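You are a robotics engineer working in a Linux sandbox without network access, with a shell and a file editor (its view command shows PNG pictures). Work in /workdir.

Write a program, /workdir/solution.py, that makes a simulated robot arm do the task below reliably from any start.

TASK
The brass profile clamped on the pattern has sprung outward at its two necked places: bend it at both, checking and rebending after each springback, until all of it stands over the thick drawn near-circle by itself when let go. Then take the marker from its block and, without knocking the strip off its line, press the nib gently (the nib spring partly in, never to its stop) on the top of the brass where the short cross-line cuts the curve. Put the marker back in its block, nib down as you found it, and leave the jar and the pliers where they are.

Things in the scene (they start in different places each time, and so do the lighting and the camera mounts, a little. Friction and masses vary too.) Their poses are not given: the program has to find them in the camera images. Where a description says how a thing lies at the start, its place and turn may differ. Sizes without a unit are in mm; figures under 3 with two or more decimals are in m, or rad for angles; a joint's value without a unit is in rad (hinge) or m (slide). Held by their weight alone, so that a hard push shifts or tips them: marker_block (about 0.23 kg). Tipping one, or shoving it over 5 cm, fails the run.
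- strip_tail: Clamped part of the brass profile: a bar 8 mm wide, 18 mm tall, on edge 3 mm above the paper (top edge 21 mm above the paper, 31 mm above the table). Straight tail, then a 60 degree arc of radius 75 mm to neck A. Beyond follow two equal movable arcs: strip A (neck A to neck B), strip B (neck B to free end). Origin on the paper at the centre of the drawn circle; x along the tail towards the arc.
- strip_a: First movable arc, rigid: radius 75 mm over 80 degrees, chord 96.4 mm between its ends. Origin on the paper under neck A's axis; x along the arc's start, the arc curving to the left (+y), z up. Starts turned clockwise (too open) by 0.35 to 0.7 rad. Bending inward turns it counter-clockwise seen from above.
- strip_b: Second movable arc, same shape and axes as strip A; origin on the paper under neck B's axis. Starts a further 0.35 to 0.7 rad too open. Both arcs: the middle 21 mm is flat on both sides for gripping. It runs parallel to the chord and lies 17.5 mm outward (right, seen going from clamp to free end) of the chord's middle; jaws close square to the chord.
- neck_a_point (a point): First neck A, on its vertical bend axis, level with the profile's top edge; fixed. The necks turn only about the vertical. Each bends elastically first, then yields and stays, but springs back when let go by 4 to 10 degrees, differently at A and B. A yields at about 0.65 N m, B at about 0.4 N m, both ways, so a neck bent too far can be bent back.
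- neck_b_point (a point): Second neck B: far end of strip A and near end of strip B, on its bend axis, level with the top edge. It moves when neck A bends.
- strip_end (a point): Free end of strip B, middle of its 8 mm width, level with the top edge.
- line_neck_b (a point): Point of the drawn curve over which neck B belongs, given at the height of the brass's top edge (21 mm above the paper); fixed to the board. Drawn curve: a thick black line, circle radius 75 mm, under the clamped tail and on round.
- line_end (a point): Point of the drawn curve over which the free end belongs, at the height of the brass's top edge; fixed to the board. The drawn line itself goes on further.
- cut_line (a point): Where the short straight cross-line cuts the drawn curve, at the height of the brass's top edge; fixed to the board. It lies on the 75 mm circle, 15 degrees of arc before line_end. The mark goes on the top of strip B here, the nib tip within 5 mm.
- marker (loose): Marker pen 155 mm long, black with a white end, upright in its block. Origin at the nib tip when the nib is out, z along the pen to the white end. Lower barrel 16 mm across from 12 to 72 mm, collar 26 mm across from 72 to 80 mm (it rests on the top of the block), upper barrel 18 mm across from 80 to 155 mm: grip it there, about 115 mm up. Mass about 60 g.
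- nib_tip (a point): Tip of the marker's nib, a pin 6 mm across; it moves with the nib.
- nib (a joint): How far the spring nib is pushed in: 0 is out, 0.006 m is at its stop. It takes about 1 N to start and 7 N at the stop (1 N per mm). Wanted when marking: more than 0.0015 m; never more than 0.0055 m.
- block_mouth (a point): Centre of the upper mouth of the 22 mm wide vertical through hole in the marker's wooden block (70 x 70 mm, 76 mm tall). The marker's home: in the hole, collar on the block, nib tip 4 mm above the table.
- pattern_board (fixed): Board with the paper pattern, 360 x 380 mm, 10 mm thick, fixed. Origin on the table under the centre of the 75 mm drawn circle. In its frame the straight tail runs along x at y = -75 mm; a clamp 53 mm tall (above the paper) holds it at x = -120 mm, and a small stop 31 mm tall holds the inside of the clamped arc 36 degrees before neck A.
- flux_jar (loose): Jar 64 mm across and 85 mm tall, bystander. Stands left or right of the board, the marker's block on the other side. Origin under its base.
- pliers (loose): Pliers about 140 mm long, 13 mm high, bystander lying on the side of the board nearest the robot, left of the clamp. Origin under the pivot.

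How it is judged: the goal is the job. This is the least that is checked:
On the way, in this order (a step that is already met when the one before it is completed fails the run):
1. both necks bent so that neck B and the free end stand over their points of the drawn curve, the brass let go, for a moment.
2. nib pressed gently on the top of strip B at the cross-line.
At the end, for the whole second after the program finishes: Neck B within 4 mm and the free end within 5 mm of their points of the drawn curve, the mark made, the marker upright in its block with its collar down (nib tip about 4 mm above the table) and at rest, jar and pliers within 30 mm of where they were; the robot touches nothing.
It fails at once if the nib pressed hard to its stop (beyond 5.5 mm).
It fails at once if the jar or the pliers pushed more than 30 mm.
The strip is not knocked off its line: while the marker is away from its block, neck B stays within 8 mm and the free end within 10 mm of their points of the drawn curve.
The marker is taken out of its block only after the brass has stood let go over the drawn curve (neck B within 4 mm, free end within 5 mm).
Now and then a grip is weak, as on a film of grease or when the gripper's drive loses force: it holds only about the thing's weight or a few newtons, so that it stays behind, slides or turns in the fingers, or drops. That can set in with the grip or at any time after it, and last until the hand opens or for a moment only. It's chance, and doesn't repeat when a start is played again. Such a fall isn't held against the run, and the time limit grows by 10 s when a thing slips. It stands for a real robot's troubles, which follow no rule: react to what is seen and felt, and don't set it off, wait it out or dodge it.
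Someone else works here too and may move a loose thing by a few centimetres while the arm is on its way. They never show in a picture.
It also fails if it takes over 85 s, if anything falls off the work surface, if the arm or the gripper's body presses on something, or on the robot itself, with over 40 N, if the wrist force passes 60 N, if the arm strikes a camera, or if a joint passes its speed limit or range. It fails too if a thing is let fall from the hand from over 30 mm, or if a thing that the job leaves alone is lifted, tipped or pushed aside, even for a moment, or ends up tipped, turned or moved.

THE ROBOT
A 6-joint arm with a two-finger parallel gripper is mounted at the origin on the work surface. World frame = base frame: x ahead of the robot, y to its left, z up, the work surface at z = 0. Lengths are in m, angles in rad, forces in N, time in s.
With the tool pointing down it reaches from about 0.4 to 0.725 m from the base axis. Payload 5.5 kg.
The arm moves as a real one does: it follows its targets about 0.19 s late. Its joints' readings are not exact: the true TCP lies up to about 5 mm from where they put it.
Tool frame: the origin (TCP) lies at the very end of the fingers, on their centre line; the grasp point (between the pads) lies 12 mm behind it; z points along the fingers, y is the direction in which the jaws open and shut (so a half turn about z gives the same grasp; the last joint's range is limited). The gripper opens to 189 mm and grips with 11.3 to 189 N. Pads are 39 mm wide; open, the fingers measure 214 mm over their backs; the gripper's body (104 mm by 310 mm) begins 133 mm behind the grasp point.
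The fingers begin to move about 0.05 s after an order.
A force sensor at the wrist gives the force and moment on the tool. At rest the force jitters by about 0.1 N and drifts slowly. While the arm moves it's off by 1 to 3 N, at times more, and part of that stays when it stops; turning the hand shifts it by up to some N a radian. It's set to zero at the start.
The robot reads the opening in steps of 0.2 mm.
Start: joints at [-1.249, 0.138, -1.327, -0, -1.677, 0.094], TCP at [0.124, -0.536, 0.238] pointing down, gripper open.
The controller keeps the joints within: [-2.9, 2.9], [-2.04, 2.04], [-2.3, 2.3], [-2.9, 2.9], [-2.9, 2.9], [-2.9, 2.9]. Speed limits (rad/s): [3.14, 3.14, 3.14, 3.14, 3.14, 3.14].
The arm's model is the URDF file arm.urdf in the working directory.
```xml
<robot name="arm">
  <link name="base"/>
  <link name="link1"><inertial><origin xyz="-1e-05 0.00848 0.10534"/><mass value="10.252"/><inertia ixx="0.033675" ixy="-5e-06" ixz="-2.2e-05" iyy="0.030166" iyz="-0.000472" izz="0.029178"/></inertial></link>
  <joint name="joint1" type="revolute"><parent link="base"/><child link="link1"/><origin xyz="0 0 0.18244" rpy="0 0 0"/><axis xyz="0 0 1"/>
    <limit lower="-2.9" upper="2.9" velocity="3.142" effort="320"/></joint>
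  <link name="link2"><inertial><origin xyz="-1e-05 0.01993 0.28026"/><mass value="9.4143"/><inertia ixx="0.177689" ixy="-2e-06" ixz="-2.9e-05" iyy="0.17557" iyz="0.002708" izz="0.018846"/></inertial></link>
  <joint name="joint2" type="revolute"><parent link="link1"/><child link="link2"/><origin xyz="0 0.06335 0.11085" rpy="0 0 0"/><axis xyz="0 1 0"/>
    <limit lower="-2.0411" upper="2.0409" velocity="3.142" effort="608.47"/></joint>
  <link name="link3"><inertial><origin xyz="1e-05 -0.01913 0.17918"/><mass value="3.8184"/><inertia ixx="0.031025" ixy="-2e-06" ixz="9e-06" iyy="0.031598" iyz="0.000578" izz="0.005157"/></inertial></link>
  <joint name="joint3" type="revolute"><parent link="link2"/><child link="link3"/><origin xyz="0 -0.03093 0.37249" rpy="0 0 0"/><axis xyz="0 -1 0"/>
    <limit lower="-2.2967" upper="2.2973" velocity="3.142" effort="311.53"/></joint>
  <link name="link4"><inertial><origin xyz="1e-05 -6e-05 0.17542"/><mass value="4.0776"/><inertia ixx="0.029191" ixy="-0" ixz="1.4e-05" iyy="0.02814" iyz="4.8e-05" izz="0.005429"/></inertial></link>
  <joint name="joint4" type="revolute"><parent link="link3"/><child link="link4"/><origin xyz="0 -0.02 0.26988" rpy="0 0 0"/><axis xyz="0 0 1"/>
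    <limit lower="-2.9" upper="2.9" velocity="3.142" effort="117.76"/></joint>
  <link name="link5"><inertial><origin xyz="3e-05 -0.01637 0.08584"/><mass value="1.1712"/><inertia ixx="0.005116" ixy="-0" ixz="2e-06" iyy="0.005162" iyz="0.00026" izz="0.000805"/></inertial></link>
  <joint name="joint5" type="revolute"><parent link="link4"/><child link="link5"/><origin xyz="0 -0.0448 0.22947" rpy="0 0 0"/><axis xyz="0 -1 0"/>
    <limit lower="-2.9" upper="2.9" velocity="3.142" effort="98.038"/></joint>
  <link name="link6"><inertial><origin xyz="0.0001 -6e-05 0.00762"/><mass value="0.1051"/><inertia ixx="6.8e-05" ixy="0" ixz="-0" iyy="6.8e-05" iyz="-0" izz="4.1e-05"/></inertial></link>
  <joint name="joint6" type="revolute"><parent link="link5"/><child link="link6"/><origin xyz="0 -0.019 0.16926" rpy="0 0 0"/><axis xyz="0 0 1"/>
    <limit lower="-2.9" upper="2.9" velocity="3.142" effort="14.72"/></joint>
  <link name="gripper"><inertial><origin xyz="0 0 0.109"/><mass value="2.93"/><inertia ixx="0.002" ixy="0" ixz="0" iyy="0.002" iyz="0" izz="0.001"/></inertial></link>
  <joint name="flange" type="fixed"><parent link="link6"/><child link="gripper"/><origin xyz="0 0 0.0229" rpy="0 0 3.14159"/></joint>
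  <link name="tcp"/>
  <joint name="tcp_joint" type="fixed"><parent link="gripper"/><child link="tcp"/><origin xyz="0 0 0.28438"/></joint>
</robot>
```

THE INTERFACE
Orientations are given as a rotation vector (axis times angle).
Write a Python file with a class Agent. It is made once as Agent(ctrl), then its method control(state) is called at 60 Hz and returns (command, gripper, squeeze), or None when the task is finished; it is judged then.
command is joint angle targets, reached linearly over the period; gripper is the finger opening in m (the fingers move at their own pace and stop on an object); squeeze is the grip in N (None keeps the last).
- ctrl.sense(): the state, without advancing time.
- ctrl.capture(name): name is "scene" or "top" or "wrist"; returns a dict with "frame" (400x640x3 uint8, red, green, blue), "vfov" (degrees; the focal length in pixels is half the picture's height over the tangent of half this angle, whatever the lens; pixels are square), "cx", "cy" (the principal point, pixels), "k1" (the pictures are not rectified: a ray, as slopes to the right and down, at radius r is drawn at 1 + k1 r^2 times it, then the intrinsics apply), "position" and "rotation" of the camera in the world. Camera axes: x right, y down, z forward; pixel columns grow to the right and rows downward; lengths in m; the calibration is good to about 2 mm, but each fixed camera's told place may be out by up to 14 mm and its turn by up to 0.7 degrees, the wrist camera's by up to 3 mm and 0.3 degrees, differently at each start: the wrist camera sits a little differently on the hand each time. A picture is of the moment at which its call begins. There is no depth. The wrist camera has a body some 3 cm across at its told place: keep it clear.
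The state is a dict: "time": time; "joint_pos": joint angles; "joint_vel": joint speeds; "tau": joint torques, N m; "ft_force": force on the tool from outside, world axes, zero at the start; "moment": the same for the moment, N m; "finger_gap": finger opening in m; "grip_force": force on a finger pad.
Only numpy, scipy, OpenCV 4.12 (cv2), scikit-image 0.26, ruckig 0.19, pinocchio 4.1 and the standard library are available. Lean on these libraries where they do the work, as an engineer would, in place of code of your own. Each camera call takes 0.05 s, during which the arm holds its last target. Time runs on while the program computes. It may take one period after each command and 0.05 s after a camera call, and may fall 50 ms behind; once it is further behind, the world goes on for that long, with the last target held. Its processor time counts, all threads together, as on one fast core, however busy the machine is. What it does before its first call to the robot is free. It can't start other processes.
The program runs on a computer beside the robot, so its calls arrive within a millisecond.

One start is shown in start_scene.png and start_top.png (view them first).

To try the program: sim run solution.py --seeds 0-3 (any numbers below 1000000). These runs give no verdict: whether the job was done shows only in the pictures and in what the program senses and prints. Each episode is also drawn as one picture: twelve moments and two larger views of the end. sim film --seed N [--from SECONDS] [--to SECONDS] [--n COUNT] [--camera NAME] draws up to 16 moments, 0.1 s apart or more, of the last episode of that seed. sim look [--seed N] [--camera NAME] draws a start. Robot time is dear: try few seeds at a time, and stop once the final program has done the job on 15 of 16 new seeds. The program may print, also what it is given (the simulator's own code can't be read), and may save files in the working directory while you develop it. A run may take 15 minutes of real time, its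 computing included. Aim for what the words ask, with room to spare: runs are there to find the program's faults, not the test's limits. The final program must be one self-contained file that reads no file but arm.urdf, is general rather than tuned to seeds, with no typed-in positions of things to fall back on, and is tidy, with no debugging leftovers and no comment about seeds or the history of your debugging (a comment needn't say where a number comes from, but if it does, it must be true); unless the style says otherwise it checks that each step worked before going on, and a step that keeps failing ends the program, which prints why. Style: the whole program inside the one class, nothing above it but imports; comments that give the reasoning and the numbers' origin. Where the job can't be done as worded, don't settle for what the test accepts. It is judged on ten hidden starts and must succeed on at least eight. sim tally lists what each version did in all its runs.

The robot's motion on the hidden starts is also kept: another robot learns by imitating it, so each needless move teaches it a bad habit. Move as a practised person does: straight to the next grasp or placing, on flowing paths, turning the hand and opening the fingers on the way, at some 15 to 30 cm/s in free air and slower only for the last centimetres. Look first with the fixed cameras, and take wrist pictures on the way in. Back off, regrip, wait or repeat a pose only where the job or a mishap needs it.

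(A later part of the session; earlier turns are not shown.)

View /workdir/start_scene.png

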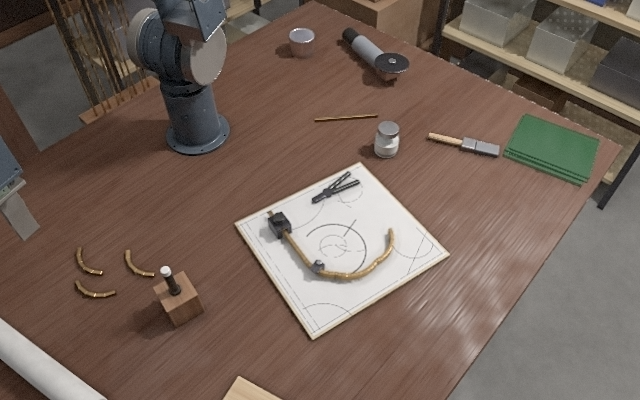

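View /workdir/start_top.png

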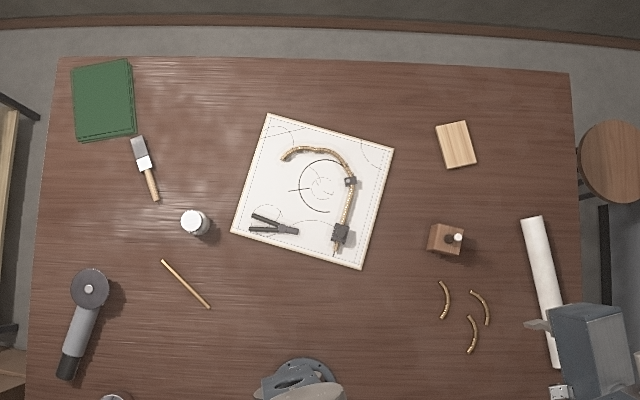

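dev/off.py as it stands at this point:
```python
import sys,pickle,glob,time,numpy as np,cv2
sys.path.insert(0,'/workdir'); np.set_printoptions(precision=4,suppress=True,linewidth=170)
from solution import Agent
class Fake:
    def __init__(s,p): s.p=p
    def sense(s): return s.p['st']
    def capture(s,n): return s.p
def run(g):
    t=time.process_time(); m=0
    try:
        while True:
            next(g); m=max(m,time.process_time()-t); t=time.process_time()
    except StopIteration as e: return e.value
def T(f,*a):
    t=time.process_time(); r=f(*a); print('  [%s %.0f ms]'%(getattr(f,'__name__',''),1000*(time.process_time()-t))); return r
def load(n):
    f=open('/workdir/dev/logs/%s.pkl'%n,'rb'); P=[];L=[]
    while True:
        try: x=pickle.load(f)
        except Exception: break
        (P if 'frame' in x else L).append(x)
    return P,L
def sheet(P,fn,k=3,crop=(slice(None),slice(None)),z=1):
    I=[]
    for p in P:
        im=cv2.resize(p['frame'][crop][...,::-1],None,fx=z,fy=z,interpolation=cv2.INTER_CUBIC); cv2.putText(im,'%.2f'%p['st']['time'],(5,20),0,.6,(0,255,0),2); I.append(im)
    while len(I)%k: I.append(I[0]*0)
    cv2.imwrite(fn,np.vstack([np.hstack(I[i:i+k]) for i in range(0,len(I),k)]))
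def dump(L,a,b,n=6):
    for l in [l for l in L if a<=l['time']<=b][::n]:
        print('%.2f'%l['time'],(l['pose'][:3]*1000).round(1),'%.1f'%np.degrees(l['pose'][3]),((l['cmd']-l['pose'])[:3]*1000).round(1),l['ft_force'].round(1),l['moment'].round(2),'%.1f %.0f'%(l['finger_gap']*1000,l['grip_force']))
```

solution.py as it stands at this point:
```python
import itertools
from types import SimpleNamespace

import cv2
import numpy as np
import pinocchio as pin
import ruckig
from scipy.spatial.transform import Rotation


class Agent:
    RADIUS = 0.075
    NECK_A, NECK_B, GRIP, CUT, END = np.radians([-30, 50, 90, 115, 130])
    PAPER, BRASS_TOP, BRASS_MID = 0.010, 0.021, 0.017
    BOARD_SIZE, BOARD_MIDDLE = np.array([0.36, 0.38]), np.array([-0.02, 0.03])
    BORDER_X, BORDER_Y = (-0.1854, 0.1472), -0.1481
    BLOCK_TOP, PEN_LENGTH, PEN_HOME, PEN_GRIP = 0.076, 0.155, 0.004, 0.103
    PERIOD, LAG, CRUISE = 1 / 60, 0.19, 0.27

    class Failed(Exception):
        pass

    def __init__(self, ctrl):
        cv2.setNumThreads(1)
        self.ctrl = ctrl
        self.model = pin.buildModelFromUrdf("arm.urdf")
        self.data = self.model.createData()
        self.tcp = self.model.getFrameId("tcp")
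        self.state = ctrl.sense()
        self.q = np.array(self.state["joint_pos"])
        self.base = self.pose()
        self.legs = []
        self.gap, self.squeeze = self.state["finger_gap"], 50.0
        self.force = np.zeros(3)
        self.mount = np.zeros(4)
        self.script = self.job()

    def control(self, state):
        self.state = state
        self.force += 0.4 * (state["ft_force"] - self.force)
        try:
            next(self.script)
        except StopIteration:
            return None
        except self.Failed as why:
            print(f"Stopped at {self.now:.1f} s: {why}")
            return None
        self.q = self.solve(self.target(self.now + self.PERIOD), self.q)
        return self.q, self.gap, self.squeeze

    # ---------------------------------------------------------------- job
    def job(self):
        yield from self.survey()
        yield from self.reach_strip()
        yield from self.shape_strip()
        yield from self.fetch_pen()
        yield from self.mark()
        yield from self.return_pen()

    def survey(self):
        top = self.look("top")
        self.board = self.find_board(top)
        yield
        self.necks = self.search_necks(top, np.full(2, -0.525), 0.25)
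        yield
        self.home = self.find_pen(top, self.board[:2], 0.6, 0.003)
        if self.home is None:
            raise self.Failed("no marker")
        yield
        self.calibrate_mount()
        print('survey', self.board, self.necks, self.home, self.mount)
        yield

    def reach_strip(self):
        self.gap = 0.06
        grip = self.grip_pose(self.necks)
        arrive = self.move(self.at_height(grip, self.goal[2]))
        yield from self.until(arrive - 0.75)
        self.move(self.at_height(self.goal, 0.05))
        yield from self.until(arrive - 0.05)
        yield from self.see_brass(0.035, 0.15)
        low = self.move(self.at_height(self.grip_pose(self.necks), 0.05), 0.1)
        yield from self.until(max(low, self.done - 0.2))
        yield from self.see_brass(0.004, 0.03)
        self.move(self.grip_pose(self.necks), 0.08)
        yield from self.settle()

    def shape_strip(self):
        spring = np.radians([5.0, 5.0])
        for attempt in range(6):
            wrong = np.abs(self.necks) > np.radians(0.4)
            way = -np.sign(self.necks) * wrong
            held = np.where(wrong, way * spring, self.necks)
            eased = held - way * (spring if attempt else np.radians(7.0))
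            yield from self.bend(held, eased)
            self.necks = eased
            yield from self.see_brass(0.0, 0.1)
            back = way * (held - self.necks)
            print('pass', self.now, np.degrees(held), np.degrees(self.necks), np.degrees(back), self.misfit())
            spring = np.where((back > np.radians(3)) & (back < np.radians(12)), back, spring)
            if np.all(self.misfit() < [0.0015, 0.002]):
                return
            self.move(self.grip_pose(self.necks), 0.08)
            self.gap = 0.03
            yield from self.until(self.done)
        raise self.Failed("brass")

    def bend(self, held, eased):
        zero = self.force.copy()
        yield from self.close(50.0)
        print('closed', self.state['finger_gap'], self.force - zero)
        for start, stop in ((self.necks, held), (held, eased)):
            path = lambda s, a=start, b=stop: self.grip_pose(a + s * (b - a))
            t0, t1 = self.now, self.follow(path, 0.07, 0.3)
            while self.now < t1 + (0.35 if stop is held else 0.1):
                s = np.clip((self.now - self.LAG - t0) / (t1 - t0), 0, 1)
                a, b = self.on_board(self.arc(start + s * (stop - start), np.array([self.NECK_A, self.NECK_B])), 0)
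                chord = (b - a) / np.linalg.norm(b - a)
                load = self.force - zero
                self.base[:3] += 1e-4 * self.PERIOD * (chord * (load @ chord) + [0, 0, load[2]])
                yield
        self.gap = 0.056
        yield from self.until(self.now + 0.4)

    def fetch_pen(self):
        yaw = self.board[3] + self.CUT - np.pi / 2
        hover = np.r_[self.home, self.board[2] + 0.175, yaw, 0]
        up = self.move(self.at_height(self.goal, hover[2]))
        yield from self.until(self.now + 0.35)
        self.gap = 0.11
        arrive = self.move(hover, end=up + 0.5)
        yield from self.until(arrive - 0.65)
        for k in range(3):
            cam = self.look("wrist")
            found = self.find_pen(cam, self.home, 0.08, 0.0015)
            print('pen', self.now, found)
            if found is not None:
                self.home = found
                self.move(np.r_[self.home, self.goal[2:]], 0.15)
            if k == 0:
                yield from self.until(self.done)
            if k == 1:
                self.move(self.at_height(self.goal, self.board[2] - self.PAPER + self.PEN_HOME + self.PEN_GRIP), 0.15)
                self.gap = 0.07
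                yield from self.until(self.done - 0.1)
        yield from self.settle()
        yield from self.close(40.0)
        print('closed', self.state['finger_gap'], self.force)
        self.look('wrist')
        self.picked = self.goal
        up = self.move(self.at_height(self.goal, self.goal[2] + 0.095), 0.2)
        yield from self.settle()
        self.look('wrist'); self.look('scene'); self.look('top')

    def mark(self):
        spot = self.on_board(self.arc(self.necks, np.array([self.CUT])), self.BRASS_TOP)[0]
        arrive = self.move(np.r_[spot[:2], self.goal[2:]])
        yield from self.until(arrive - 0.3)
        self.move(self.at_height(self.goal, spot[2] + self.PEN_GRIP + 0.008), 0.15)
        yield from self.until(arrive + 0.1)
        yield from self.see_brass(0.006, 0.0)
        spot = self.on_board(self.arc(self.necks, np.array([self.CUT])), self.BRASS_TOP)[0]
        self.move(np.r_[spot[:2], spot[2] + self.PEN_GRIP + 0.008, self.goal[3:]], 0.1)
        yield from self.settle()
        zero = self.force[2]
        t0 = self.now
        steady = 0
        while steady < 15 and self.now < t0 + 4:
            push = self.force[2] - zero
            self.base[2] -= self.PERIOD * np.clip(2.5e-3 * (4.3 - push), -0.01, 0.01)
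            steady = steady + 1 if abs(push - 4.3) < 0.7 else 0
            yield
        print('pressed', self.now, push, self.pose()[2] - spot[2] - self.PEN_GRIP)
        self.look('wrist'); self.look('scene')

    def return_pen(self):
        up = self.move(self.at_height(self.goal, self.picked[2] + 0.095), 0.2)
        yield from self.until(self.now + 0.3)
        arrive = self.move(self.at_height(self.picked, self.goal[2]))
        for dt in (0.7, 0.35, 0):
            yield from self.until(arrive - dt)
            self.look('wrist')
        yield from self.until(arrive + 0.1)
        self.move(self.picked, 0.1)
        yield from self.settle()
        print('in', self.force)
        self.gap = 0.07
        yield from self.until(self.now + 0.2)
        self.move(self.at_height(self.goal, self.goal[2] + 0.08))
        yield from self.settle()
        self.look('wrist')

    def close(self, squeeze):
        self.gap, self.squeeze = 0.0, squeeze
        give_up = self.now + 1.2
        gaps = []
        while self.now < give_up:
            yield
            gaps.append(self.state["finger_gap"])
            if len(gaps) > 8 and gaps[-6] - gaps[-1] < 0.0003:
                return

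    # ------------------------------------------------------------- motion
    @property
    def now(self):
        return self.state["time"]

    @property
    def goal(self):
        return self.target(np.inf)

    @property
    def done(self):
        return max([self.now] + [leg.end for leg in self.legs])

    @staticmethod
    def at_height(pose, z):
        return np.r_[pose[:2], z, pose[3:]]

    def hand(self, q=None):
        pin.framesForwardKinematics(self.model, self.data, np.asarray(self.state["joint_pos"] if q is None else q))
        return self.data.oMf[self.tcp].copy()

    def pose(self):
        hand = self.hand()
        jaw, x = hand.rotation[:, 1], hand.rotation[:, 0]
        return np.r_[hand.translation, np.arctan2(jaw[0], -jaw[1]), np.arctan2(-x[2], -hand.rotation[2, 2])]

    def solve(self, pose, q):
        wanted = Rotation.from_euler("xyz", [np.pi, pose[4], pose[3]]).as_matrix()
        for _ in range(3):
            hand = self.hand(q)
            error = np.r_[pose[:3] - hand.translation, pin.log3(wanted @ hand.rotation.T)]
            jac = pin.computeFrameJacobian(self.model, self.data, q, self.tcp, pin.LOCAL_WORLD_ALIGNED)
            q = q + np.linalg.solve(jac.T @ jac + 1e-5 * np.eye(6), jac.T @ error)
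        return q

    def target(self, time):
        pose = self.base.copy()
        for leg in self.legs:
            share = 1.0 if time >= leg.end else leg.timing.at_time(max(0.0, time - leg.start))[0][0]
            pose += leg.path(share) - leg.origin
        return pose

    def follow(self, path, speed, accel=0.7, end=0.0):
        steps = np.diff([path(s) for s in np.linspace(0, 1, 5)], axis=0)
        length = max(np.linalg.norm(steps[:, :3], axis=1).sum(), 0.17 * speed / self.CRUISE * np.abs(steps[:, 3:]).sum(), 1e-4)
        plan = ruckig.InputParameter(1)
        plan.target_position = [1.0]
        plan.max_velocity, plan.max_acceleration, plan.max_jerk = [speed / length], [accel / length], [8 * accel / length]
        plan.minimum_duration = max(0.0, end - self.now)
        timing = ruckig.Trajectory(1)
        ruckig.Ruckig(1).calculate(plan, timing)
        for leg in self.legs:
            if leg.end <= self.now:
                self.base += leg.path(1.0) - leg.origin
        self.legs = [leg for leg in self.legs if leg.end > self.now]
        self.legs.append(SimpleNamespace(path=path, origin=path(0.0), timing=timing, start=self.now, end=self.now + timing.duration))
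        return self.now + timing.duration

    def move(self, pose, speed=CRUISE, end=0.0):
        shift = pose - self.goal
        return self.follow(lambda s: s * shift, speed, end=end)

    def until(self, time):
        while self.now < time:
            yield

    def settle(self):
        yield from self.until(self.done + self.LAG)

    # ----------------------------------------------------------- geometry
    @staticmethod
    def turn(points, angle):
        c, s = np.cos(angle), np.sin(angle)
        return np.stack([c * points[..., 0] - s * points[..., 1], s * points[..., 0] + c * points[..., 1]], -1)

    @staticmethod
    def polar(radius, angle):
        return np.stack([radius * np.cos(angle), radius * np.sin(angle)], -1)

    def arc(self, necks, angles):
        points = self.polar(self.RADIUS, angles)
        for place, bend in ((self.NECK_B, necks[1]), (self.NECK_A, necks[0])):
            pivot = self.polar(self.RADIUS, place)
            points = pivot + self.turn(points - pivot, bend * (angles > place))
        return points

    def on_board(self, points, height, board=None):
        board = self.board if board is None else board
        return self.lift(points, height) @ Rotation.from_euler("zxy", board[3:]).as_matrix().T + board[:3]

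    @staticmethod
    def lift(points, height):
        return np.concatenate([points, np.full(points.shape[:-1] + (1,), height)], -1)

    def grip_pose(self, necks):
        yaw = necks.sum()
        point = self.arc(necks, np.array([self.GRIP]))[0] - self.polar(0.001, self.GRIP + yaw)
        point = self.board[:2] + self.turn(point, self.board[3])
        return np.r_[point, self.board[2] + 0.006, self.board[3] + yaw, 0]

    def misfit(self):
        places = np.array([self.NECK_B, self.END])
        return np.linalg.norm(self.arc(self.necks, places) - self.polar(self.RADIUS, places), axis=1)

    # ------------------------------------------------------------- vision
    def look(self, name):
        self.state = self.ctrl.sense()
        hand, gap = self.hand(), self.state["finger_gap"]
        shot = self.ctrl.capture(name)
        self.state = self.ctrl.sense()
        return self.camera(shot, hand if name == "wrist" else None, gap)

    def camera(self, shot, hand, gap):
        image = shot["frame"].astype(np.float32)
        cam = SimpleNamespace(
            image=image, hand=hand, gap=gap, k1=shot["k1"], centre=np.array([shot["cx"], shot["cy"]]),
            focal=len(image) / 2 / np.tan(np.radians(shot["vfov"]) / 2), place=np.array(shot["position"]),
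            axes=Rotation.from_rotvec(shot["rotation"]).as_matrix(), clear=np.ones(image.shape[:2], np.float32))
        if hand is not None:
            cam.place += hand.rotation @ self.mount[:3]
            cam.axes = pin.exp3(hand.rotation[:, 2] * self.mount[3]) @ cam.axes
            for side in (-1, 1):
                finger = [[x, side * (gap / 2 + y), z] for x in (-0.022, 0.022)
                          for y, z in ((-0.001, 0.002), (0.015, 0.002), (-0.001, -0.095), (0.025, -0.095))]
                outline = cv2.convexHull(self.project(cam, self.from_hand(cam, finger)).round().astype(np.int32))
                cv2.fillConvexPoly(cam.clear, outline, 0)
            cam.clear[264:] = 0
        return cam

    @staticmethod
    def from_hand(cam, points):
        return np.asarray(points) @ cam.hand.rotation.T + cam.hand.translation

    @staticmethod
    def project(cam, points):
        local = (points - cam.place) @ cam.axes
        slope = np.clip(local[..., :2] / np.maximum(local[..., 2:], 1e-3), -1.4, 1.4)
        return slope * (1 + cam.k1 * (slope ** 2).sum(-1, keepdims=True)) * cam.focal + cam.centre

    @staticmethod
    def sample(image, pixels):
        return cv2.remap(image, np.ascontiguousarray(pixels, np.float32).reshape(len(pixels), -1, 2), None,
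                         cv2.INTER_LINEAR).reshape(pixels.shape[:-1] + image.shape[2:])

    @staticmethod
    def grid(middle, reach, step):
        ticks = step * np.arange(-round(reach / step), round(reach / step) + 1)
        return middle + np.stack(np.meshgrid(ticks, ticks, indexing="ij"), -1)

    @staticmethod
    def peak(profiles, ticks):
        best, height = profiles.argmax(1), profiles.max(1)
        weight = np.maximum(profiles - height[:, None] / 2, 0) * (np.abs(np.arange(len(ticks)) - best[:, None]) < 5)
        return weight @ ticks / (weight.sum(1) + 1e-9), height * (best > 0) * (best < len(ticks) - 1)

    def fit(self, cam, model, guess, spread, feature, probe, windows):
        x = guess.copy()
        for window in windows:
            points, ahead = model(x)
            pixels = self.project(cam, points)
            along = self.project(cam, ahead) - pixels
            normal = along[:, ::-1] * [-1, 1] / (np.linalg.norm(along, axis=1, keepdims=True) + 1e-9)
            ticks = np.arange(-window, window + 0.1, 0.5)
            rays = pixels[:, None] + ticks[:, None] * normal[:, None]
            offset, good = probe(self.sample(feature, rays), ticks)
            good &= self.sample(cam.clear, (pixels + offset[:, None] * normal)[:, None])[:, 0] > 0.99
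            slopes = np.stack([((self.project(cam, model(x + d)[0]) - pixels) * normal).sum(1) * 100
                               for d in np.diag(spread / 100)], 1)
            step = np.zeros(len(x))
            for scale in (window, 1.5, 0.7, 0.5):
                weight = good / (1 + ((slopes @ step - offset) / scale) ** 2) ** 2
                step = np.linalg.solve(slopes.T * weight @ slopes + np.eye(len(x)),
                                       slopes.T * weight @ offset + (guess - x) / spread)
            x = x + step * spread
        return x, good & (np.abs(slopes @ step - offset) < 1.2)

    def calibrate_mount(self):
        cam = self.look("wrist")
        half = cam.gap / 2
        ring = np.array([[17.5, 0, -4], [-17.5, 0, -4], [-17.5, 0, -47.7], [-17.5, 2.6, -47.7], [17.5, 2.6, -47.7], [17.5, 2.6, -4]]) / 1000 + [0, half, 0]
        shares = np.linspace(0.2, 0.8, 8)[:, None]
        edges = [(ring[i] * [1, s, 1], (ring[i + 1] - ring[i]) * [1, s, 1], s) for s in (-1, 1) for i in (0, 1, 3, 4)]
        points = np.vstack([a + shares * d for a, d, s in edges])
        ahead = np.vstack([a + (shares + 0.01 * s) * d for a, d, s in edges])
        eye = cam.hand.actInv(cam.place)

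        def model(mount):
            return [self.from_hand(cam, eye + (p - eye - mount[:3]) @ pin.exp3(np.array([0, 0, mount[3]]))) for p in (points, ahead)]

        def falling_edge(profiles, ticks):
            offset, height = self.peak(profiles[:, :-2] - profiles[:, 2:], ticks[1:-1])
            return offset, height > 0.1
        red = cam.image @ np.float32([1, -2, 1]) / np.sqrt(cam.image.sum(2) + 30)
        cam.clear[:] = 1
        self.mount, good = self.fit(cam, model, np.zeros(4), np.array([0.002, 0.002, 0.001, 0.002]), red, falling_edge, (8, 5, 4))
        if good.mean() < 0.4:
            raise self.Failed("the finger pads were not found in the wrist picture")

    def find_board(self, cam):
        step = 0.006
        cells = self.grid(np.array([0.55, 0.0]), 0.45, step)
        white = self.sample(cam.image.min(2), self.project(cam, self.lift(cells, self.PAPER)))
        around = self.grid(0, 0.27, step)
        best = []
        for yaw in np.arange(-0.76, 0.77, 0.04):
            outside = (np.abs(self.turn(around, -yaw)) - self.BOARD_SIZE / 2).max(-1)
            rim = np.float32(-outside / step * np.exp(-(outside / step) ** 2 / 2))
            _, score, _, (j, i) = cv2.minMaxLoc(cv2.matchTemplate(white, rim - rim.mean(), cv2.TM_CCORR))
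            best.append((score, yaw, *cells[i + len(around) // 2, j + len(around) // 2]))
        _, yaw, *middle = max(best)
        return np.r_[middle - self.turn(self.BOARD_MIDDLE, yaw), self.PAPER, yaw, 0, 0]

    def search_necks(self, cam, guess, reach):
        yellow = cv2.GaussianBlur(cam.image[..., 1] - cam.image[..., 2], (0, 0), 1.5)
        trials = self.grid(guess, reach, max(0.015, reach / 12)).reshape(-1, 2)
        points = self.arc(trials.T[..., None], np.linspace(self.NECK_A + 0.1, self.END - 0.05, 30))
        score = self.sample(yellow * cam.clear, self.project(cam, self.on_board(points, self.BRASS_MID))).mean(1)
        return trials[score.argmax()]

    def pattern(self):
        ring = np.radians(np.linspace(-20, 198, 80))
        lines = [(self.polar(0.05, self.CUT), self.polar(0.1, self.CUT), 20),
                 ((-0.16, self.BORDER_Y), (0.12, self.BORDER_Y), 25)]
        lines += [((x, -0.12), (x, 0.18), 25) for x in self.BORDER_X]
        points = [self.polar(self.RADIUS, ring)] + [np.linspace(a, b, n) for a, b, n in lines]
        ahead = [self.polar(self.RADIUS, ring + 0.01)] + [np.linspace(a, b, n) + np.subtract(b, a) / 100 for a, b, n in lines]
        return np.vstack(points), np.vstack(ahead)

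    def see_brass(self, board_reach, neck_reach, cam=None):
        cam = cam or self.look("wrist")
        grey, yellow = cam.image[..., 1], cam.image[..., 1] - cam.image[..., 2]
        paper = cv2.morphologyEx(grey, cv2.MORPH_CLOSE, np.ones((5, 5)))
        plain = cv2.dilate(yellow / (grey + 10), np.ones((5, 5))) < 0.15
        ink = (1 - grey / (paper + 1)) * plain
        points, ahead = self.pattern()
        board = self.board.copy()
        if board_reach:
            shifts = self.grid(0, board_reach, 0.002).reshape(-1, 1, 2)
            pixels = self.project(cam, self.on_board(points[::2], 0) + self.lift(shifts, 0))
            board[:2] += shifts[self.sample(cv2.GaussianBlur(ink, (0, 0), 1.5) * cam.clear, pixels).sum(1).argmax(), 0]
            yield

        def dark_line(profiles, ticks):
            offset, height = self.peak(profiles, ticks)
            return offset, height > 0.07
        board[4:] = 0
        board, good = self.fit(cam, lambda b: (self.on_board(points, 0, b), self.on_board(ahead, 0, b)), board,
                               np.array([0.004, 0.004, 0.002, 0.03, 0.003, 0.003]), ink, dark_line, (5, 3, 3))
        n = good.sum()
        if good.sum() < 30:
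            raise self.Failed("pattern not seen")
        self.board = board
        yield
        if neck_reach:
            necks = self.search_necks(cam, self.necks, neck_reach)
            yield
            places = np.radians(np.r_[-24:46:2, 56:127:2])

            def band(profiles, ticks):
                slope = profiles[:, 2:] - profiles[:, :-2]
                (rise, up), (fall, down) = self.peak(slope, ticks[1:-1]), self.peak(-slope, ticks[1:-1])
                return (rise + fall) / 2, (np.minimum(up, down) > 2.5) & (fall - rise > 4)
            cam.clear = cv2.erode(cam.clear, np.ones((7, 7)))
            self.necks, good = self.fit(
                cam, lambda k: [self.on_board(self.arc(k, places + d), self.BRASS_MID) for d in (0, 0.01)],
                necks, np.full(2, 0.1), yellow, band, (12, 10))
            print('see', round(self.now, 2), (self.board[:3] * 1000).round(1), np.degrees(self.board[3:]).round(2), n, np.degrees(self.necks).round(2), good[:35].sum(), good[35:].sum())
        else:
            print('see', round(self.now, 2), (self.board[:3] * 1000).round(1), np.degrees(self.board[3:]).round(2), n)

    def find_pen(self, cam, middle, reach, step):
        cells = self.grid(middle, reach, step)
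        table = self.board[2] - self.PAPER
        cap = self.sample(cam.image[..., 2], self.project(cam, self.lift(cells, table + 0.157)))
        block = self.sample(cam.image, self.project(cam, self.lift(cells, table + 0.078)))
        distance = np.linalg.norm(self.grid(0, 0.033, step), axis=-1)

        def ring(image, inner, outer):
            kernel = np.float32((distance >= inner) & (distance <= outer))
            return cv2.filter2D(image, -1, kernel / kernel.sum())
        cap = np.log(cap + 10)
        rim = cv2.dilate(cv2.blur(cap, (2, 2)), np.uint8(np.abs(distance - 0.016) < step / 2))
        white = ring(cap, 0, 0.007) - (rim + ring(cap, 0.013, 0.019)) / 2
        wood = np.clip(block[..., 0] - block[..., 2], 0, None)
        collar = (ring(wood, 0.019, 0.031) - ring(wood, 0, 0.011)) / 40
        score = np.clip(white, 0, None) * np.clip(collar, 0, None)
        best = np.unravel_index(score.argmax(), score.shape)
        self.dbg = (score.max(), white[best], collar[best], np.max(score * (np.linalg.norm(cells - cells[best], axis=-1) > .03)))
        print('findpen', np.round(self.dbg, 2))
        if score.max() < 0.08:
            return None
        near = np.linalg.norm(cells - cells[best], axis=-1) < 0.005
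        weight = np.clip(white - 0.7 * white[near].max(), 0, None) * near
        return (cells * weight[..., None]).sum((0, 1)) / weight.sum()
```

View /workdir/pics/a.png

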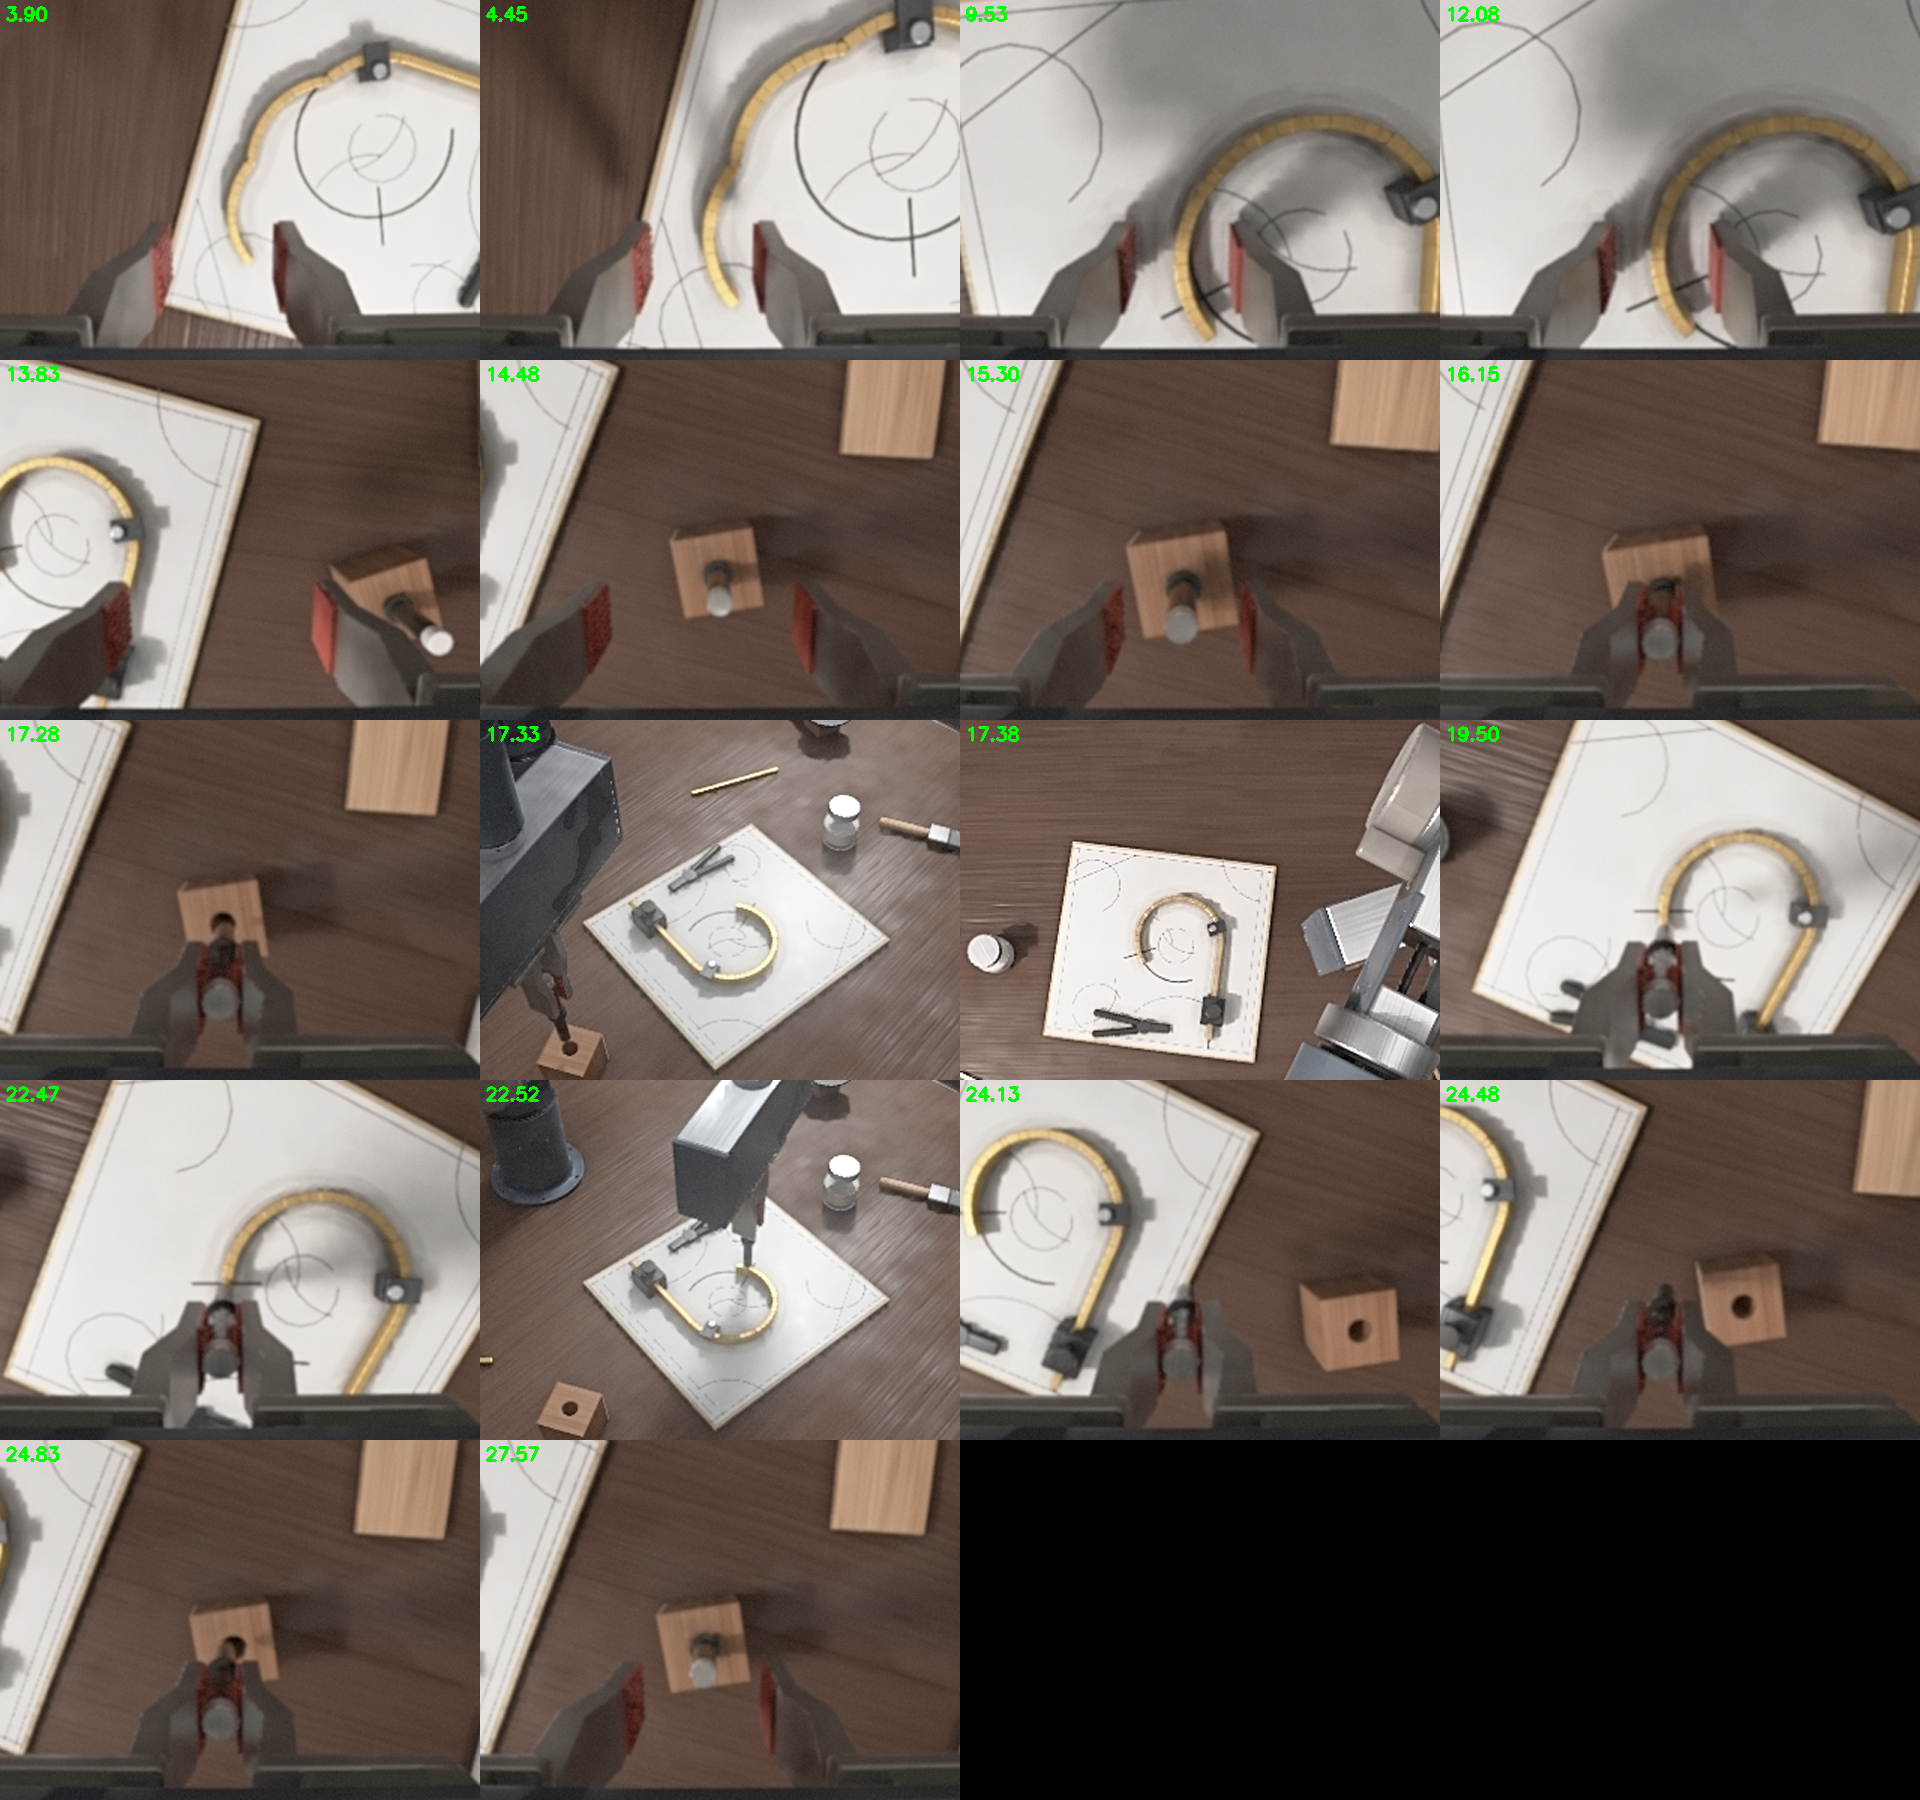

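```bash
cd /workdir; python - <<'E'
import sys; sys.path.insert(0,'dev')
from off import *
P,L=load('1406'); W=[p for p in P if p['name']=='wrist' and 15<p['st']['time']]
sheet(W,'pics/a.png',5,(slice(175,270),slice(282,332)),7.5)
# left border
for fn in sorted(glob.glob('dev/s1_*')):
    D=pickle.load(open(fn,'rb')); P=D['pics']; c=Fake(P[0]); A=Agent(c)
    top=A.look('top'); A.board=A.find_board(top); A.necks=A.search_necks(top,np.full(2,-.525),.25)
    c.p=P[2]; A.calibrate_mount(); c.p=P[5]; run(A.see_brass(.035,.15))
    for i in (6,7,11,14):
        c.p=P[i]; run(A.see_brass(.006,0)); cam=A.look('wrist')
        for y0 in (.195,-.136):
            y=y0+np.arange(-.008,.008,.0002); x=np.linspace(-.1,.12,60); px=A.project(cam,A.on_board(np.stack(np.meshgrid(x,y,indexing='ij'),-1),0))
            g=A.sample(cam.image[...,1],px); ok=A.sample(cam.clear,px).min(1)>.99
            if ok.sum()>10:
                pr=(g[ok]/g[ok].max(1,keepdims=True)).mean(0); print('   ',y[pr.argmin()],pr.min(),ok.sum())
E
```

View /workdir/pics/a.png

```text
see 3.21 [485.5  44.9   9.4] [18.74 -0.02  0.06] 148 [-26.56 -28.51] 35 36
see 4.22 [485.7  44.5   9.8] [18.76 -0.04  0.09] 157
    0.20279999999999998 0.93435436 30
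    -0.13500000000000004 0.8882724 60
see 4.59 [486.1  44.5   9.9] [18.75 -0.05  0.12] 159
    0.20279999999999998 0.92194957 12
    -0.13500000000000004 0.8504192 56
see 8.26 [486.3  44.    9.1] [18.75 -0.01  0.07] 84
    0.20279999999999998 0.8756324 41
    -0.13520000000000001 0.8231196 49
see 10.66 [485.1  46.5   8.6] [18.65 -0.02  0.02] 135
    0.20279999999999998 0.9200332 60
    -0.13520000000000001 0.93242383 60
see 3.19 [494.8  15.5  10.3] [-7.26 -0.01  0.05] 138 [-36.39 -38.53] 35 36
see 4.19 [495.   15.2  10.6] [-7.22 -0.02  0.05] 156
    0.20279999999999998 0.9391632 16
    -0.13520000000000001 0.88103557 60
see 4.56 [495.1  15.2  10.8] [-7.25 -0.01  0.07] 159
    -0.13500000000000004 0.8429783 56
see 8.21 [494.5  14.1   9.9] [-7.22  0.05  0.06] 106
    0.20279999999999998 0.8914308 44
    -0.13500000000000004 0.8167737 45
see 10.61 [493.5  16.9  10.8] [-7.26  0.01  0.01] 119
    0.20279999999999998 0.93765545 60
    -0.13540000000000002 0.93346435 60
see 3.13 [566.3  13.1  11. ] [-3.02 -0.02  0.09] 131 [-32.35 -34.32] 35 36
see 4.15 [566.   12.5  11.3] [-3.01 -0.02  0.11] 152
    0.20279999999999998 0.9360299 23
    -0.13500000000000004 0.8466992 60
see 4.52 [566.5  12.6  11. ] [-3.04 -0.04  0.15] 155
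    -0.13500000000000004 0.8082731 60
see 8.2 [567.1  11.4  10.1] [-3.04 -0.06  0.04] 101
    0.20279999999999998 0.85016745 43
    -0.13520000000000001 0.806449 44
see 10.63 [566.6  12.    9.1] [-3.01 -0.01  0.02] 131
    0.20279999999999998 0.93269247 60
    -0.13520000000000001 0.91394997 60
```

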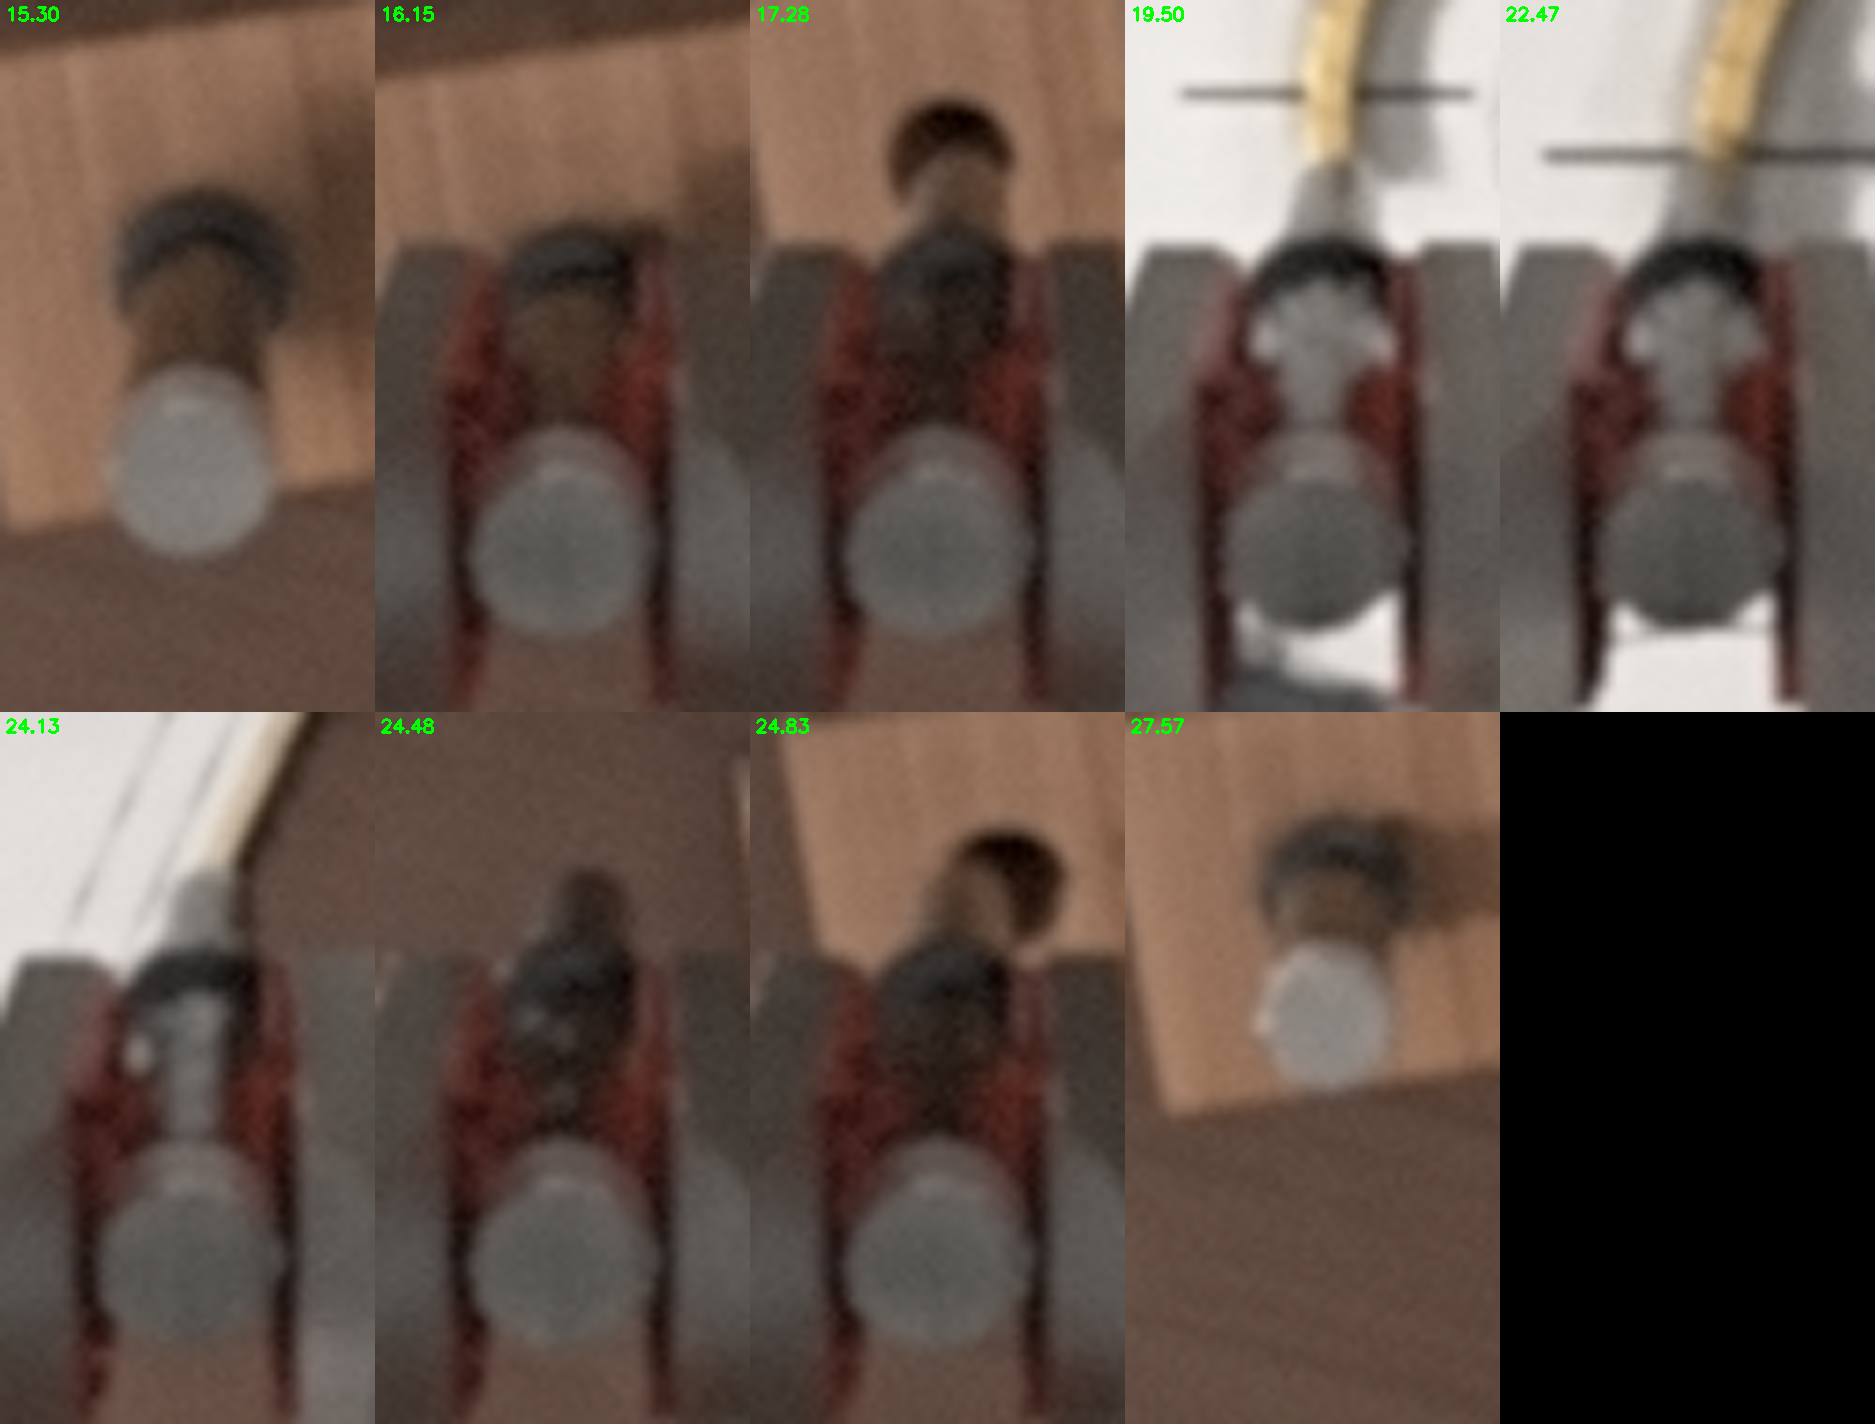

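```bash
cd /workdir; python - <<'E'
import re
s=open('solution.py').read()
s=s.replace("(-0.1854, 0.1472), -0.1481","(-0.1854, 0.1472), (-0.1481, -0.1351, 0.2028)")
s=s.replace("""        lines = [(self.polar(0.05, self.CUT), self.polar(0.1, self.CUT), 20),
                 ((-0.16, self.BORDER_Y), (0.12, self.BORDER_Y), 25)]
""","""        lines = [(self.polar(0.05, self.CUT), self.polar(0.1, self.CUT), 20)]
        lines += [((-0.16, y), (0.13, y), 30) for y in self.BORDER_Y]
""").replace("(x, 0.18), 25)","(x, 0.19), 30)").replace("height > 0.07","height > 0.05")
s+='''
    def pen_points(self, slip, heights, radii, angles):
        """Points on the held marker in the tool frame, for slip = (slide towards the nib, turn in the jaws)."""
        slide, turn = slip
        flat = self.turn(np.stack(np.broadcast_arrays(radii * np.cos(angles), self.hold[1] + 0.012 - heights + slide), -1), -turn)
        x, y, z = np.broadcast_arrays(flat[..., 0] + self.hold[0], radii * np.sin(angles), flat[..., 1] - 0.012)
        return np.stack([x, y, z], -1)

    def see_held_pen(self, cam):
        rims = [(0.155, 0.009, np.linspace(100, 260, 16)), (0.155, 0.009, np.linspace(-70, 70, 8)),
                (0.143, 0.009, np.linspace(-45, 45, 6)), (0.072, 0.013, np.linspace(-50, 50, 10)),
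                (0.012, 0.008, np.linspace(-60, 60, 6))]
        heights, radii, angles = np.hstack([[np.full(len(a), h), np.full(len(a), r), np.radians(a)] for h, r, a in rims])
        tint = np.log(cv2.GaussianBlur(cam.image, (0, 0), 0.7) + 15) @ np.float32([[0.33, 1.5], [0.33, -0.75], [0.33, -0.75]])
        best = np.zeros(2)
        for reach, step in ((np.array([0.044, 0.33]), np.array([0.002, 0.015])), (np.array([0.003, 0.02]), np.array([0.0003, 0.002]))):
            trials = best + self.grid(0, reach[0] / step[0], 1).reshape(-1, 2) * step
            inner, outer = (self.sample(tint, self.project(cam, self.from_hand(cam, self.pen_points(trials.T[..., None], heights, radii + d, angles)))) for d in (-0.0008, 0.0008))
            score = np.sqrt(np.linalg.norm(outer - inner, axis=-1)).mean(1)
            best = trials[score.argmax()]
            if step[0]>.001: other=score[np.abs((trials-best)/step).max(1)>3].max()
        print('held', round(self.now,2), best*[1000,57.3], score.max(), other)
        return best

    def find_hole(self, cam, middle):
        height = self.board[2] - self.PAPER + self.BLOCK_TOP
        cells = self.grid(middle, 0.09, 0.0015)
        red = np.log(cam.image[..., 0] + 15)
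        top = self.sample(red, self.project(cam, self.lift(cells, height)))
        distance = np.linalg.norm(self.grid(0, 0.033, 0.0015), axis=-1)
        def ring(image, inner, outer):
            kernel = np.float32((distance >= inner) & (distance <= outer))
            return cv2.filter2D(image, -1, kernel / kernel.sum())
        wood = self.sample(cam.image[..., 0] - cam.image[..., 2], self.project(cam, self.lift(cells, height)))
        score = np.clip(ring(top, 0.012, 0.016) - ring(top, 0, 0.01), 0, None) * np.clip(ring(wood, 0.013, 0.03) / 50, 0, 1)
        best = np.unravel_index(score.argmax(), score.shape)
        around = np.linspace(0, 2 * np.pi, 40, endpoint=False)
        def edge(profiles, ticks):
            offset, height = self.peak(profiles[:, :-2] - profiles[:, 2:], ticks[1:-1])
            return offset, height > 0.08
        for sgn in (1,-1):
            hole, good = self.fit(cam, lambda c: [self.lift(c + self.polar(0.011, around + d), height) for d in (0, sgn*0.01)], cells[best], np.full(2, 0.005), red, edge, (4, 3))
            print('hole', score.max(), cells[best], hole, good.sum())
'''
open('solution.py','w').write(s)
E
cat > dev/t11.py <<'E'
from off import *
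P,L=load('1406'); c=Fake(P[0]); A=Agent(c)
top=A.look('top'); A.board=A.find_board(top); A.necks=A.search_necks(top,np.full(2,-.525),.25)
c.p=P[1]; A.calibrate_mount(); c.p=P[2]; run(A.see_brass(.035,.15))
A.hold=np.array([.001,.102])
for p in P[3:]:
    c.p=p; t=p['st']['time']
    if p['name']!='wrist': continue
    if t<14 or 19<t<24.3:
        if 9<t<10: A.necks=np.zeros(2)
        run(A.see_brass(.006,.15))
    if 16<t<25: T(A.see_held_pen,A.look('wrist'))
    if 17<t<18 or 24<t<25: A.find_hole(A.look('wrist'),np.array([.488,-.304]))
E
python dev/t11.py
```

```text
see 3.9 [495.   15.2  10.5] [-7.21 -0.01  0.05] 205 [-36.41 -38.55] 35 36
see 4.45 [495.1  15.1  10.7] [-7.23 -0.04  0.09] 171 [-36.35 -38.7 ] 35 36
see 9.53 [494.6  14.7  10.5] [-7.21  0.04  0.09] 87 [ 0.23 -4.18] 35 27
see 12.08 [494.6  14.6  10.4] [-7.21  0.04  0.08] 93 [0.39 0.67] 35 28
see 13.83 [493.9  16.9  11.7] [-7.19  0.08 -0.07] 133 [0.03 0.16] 35 35
held 16.15 [-16.      -7.1052] 0.47817418 0.4698719
  [see_held_pen 59 ms]
held 17.28 [-1.1    -0.6303] 0.5065281 0.49795747
  [see_held_pen 34 ms]
hole 0.61017656 [ 0.488 -0.301] [ 0.4849 -0.2981] 5
hole 0.61017656 [ 0.488 -0.301] [ 0.4856 -0.3022] 30
see 19.5 [493.6  14.6   9.8] [-7.15 -0.01  0.03] 117 [0.2 0.8] 35 34
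held 19.5 [-24.     -10.5432] 0.5485287 0.5373724
  [see_held_pen 36 ms]
see 22.47 [494.2  14.    9.4] [-7.1   0.01  0.03] 110 [0.02 0.87] 35 31
held 22.47 [-27.4    -10.9443] 0.565419 0.5560329
  [see_held_pen 35 ms]
see 24.13 [493.7  16.9  11.2] [-7.23  0.07 -0.03] 138 [0.02 0.02] 35 36
held 24.13 [-26.4    -10.7724] 0.4873653 0.4674649
  [see_held_pen 34 ms]
hole 0.74149466 [ 0.4865 -0.301 ] [ 0.4865 -0.301 ] 0
hole 0.74149466 [ 0.4865 -0.301 ] [ 0.4864 -0.3028] 38
held 24.48 [-2.3    -1.2033] 0.47381458 0.45796806
  [see_held_pen 36 ms]
hole 0.8841157 [ 0.4865 -0.301 ] [ 0.4865 -0.301 ] 0
hole 0.8841157 [ 0.4865 -0.301 ] [ 0.4863 -0.3032] 26
held 24.83 [-2.3    -1.2033] 0.48840484 0.4763983
  [see_held_pen 34 ms]
hole 0.5824131 [ 0.4895 -0.3025] [ 0.4854 -0.3055] 7
hole 0.5824131 [ 0.4895 -0.3025] [ 0.4854 -0.3014] 21
```

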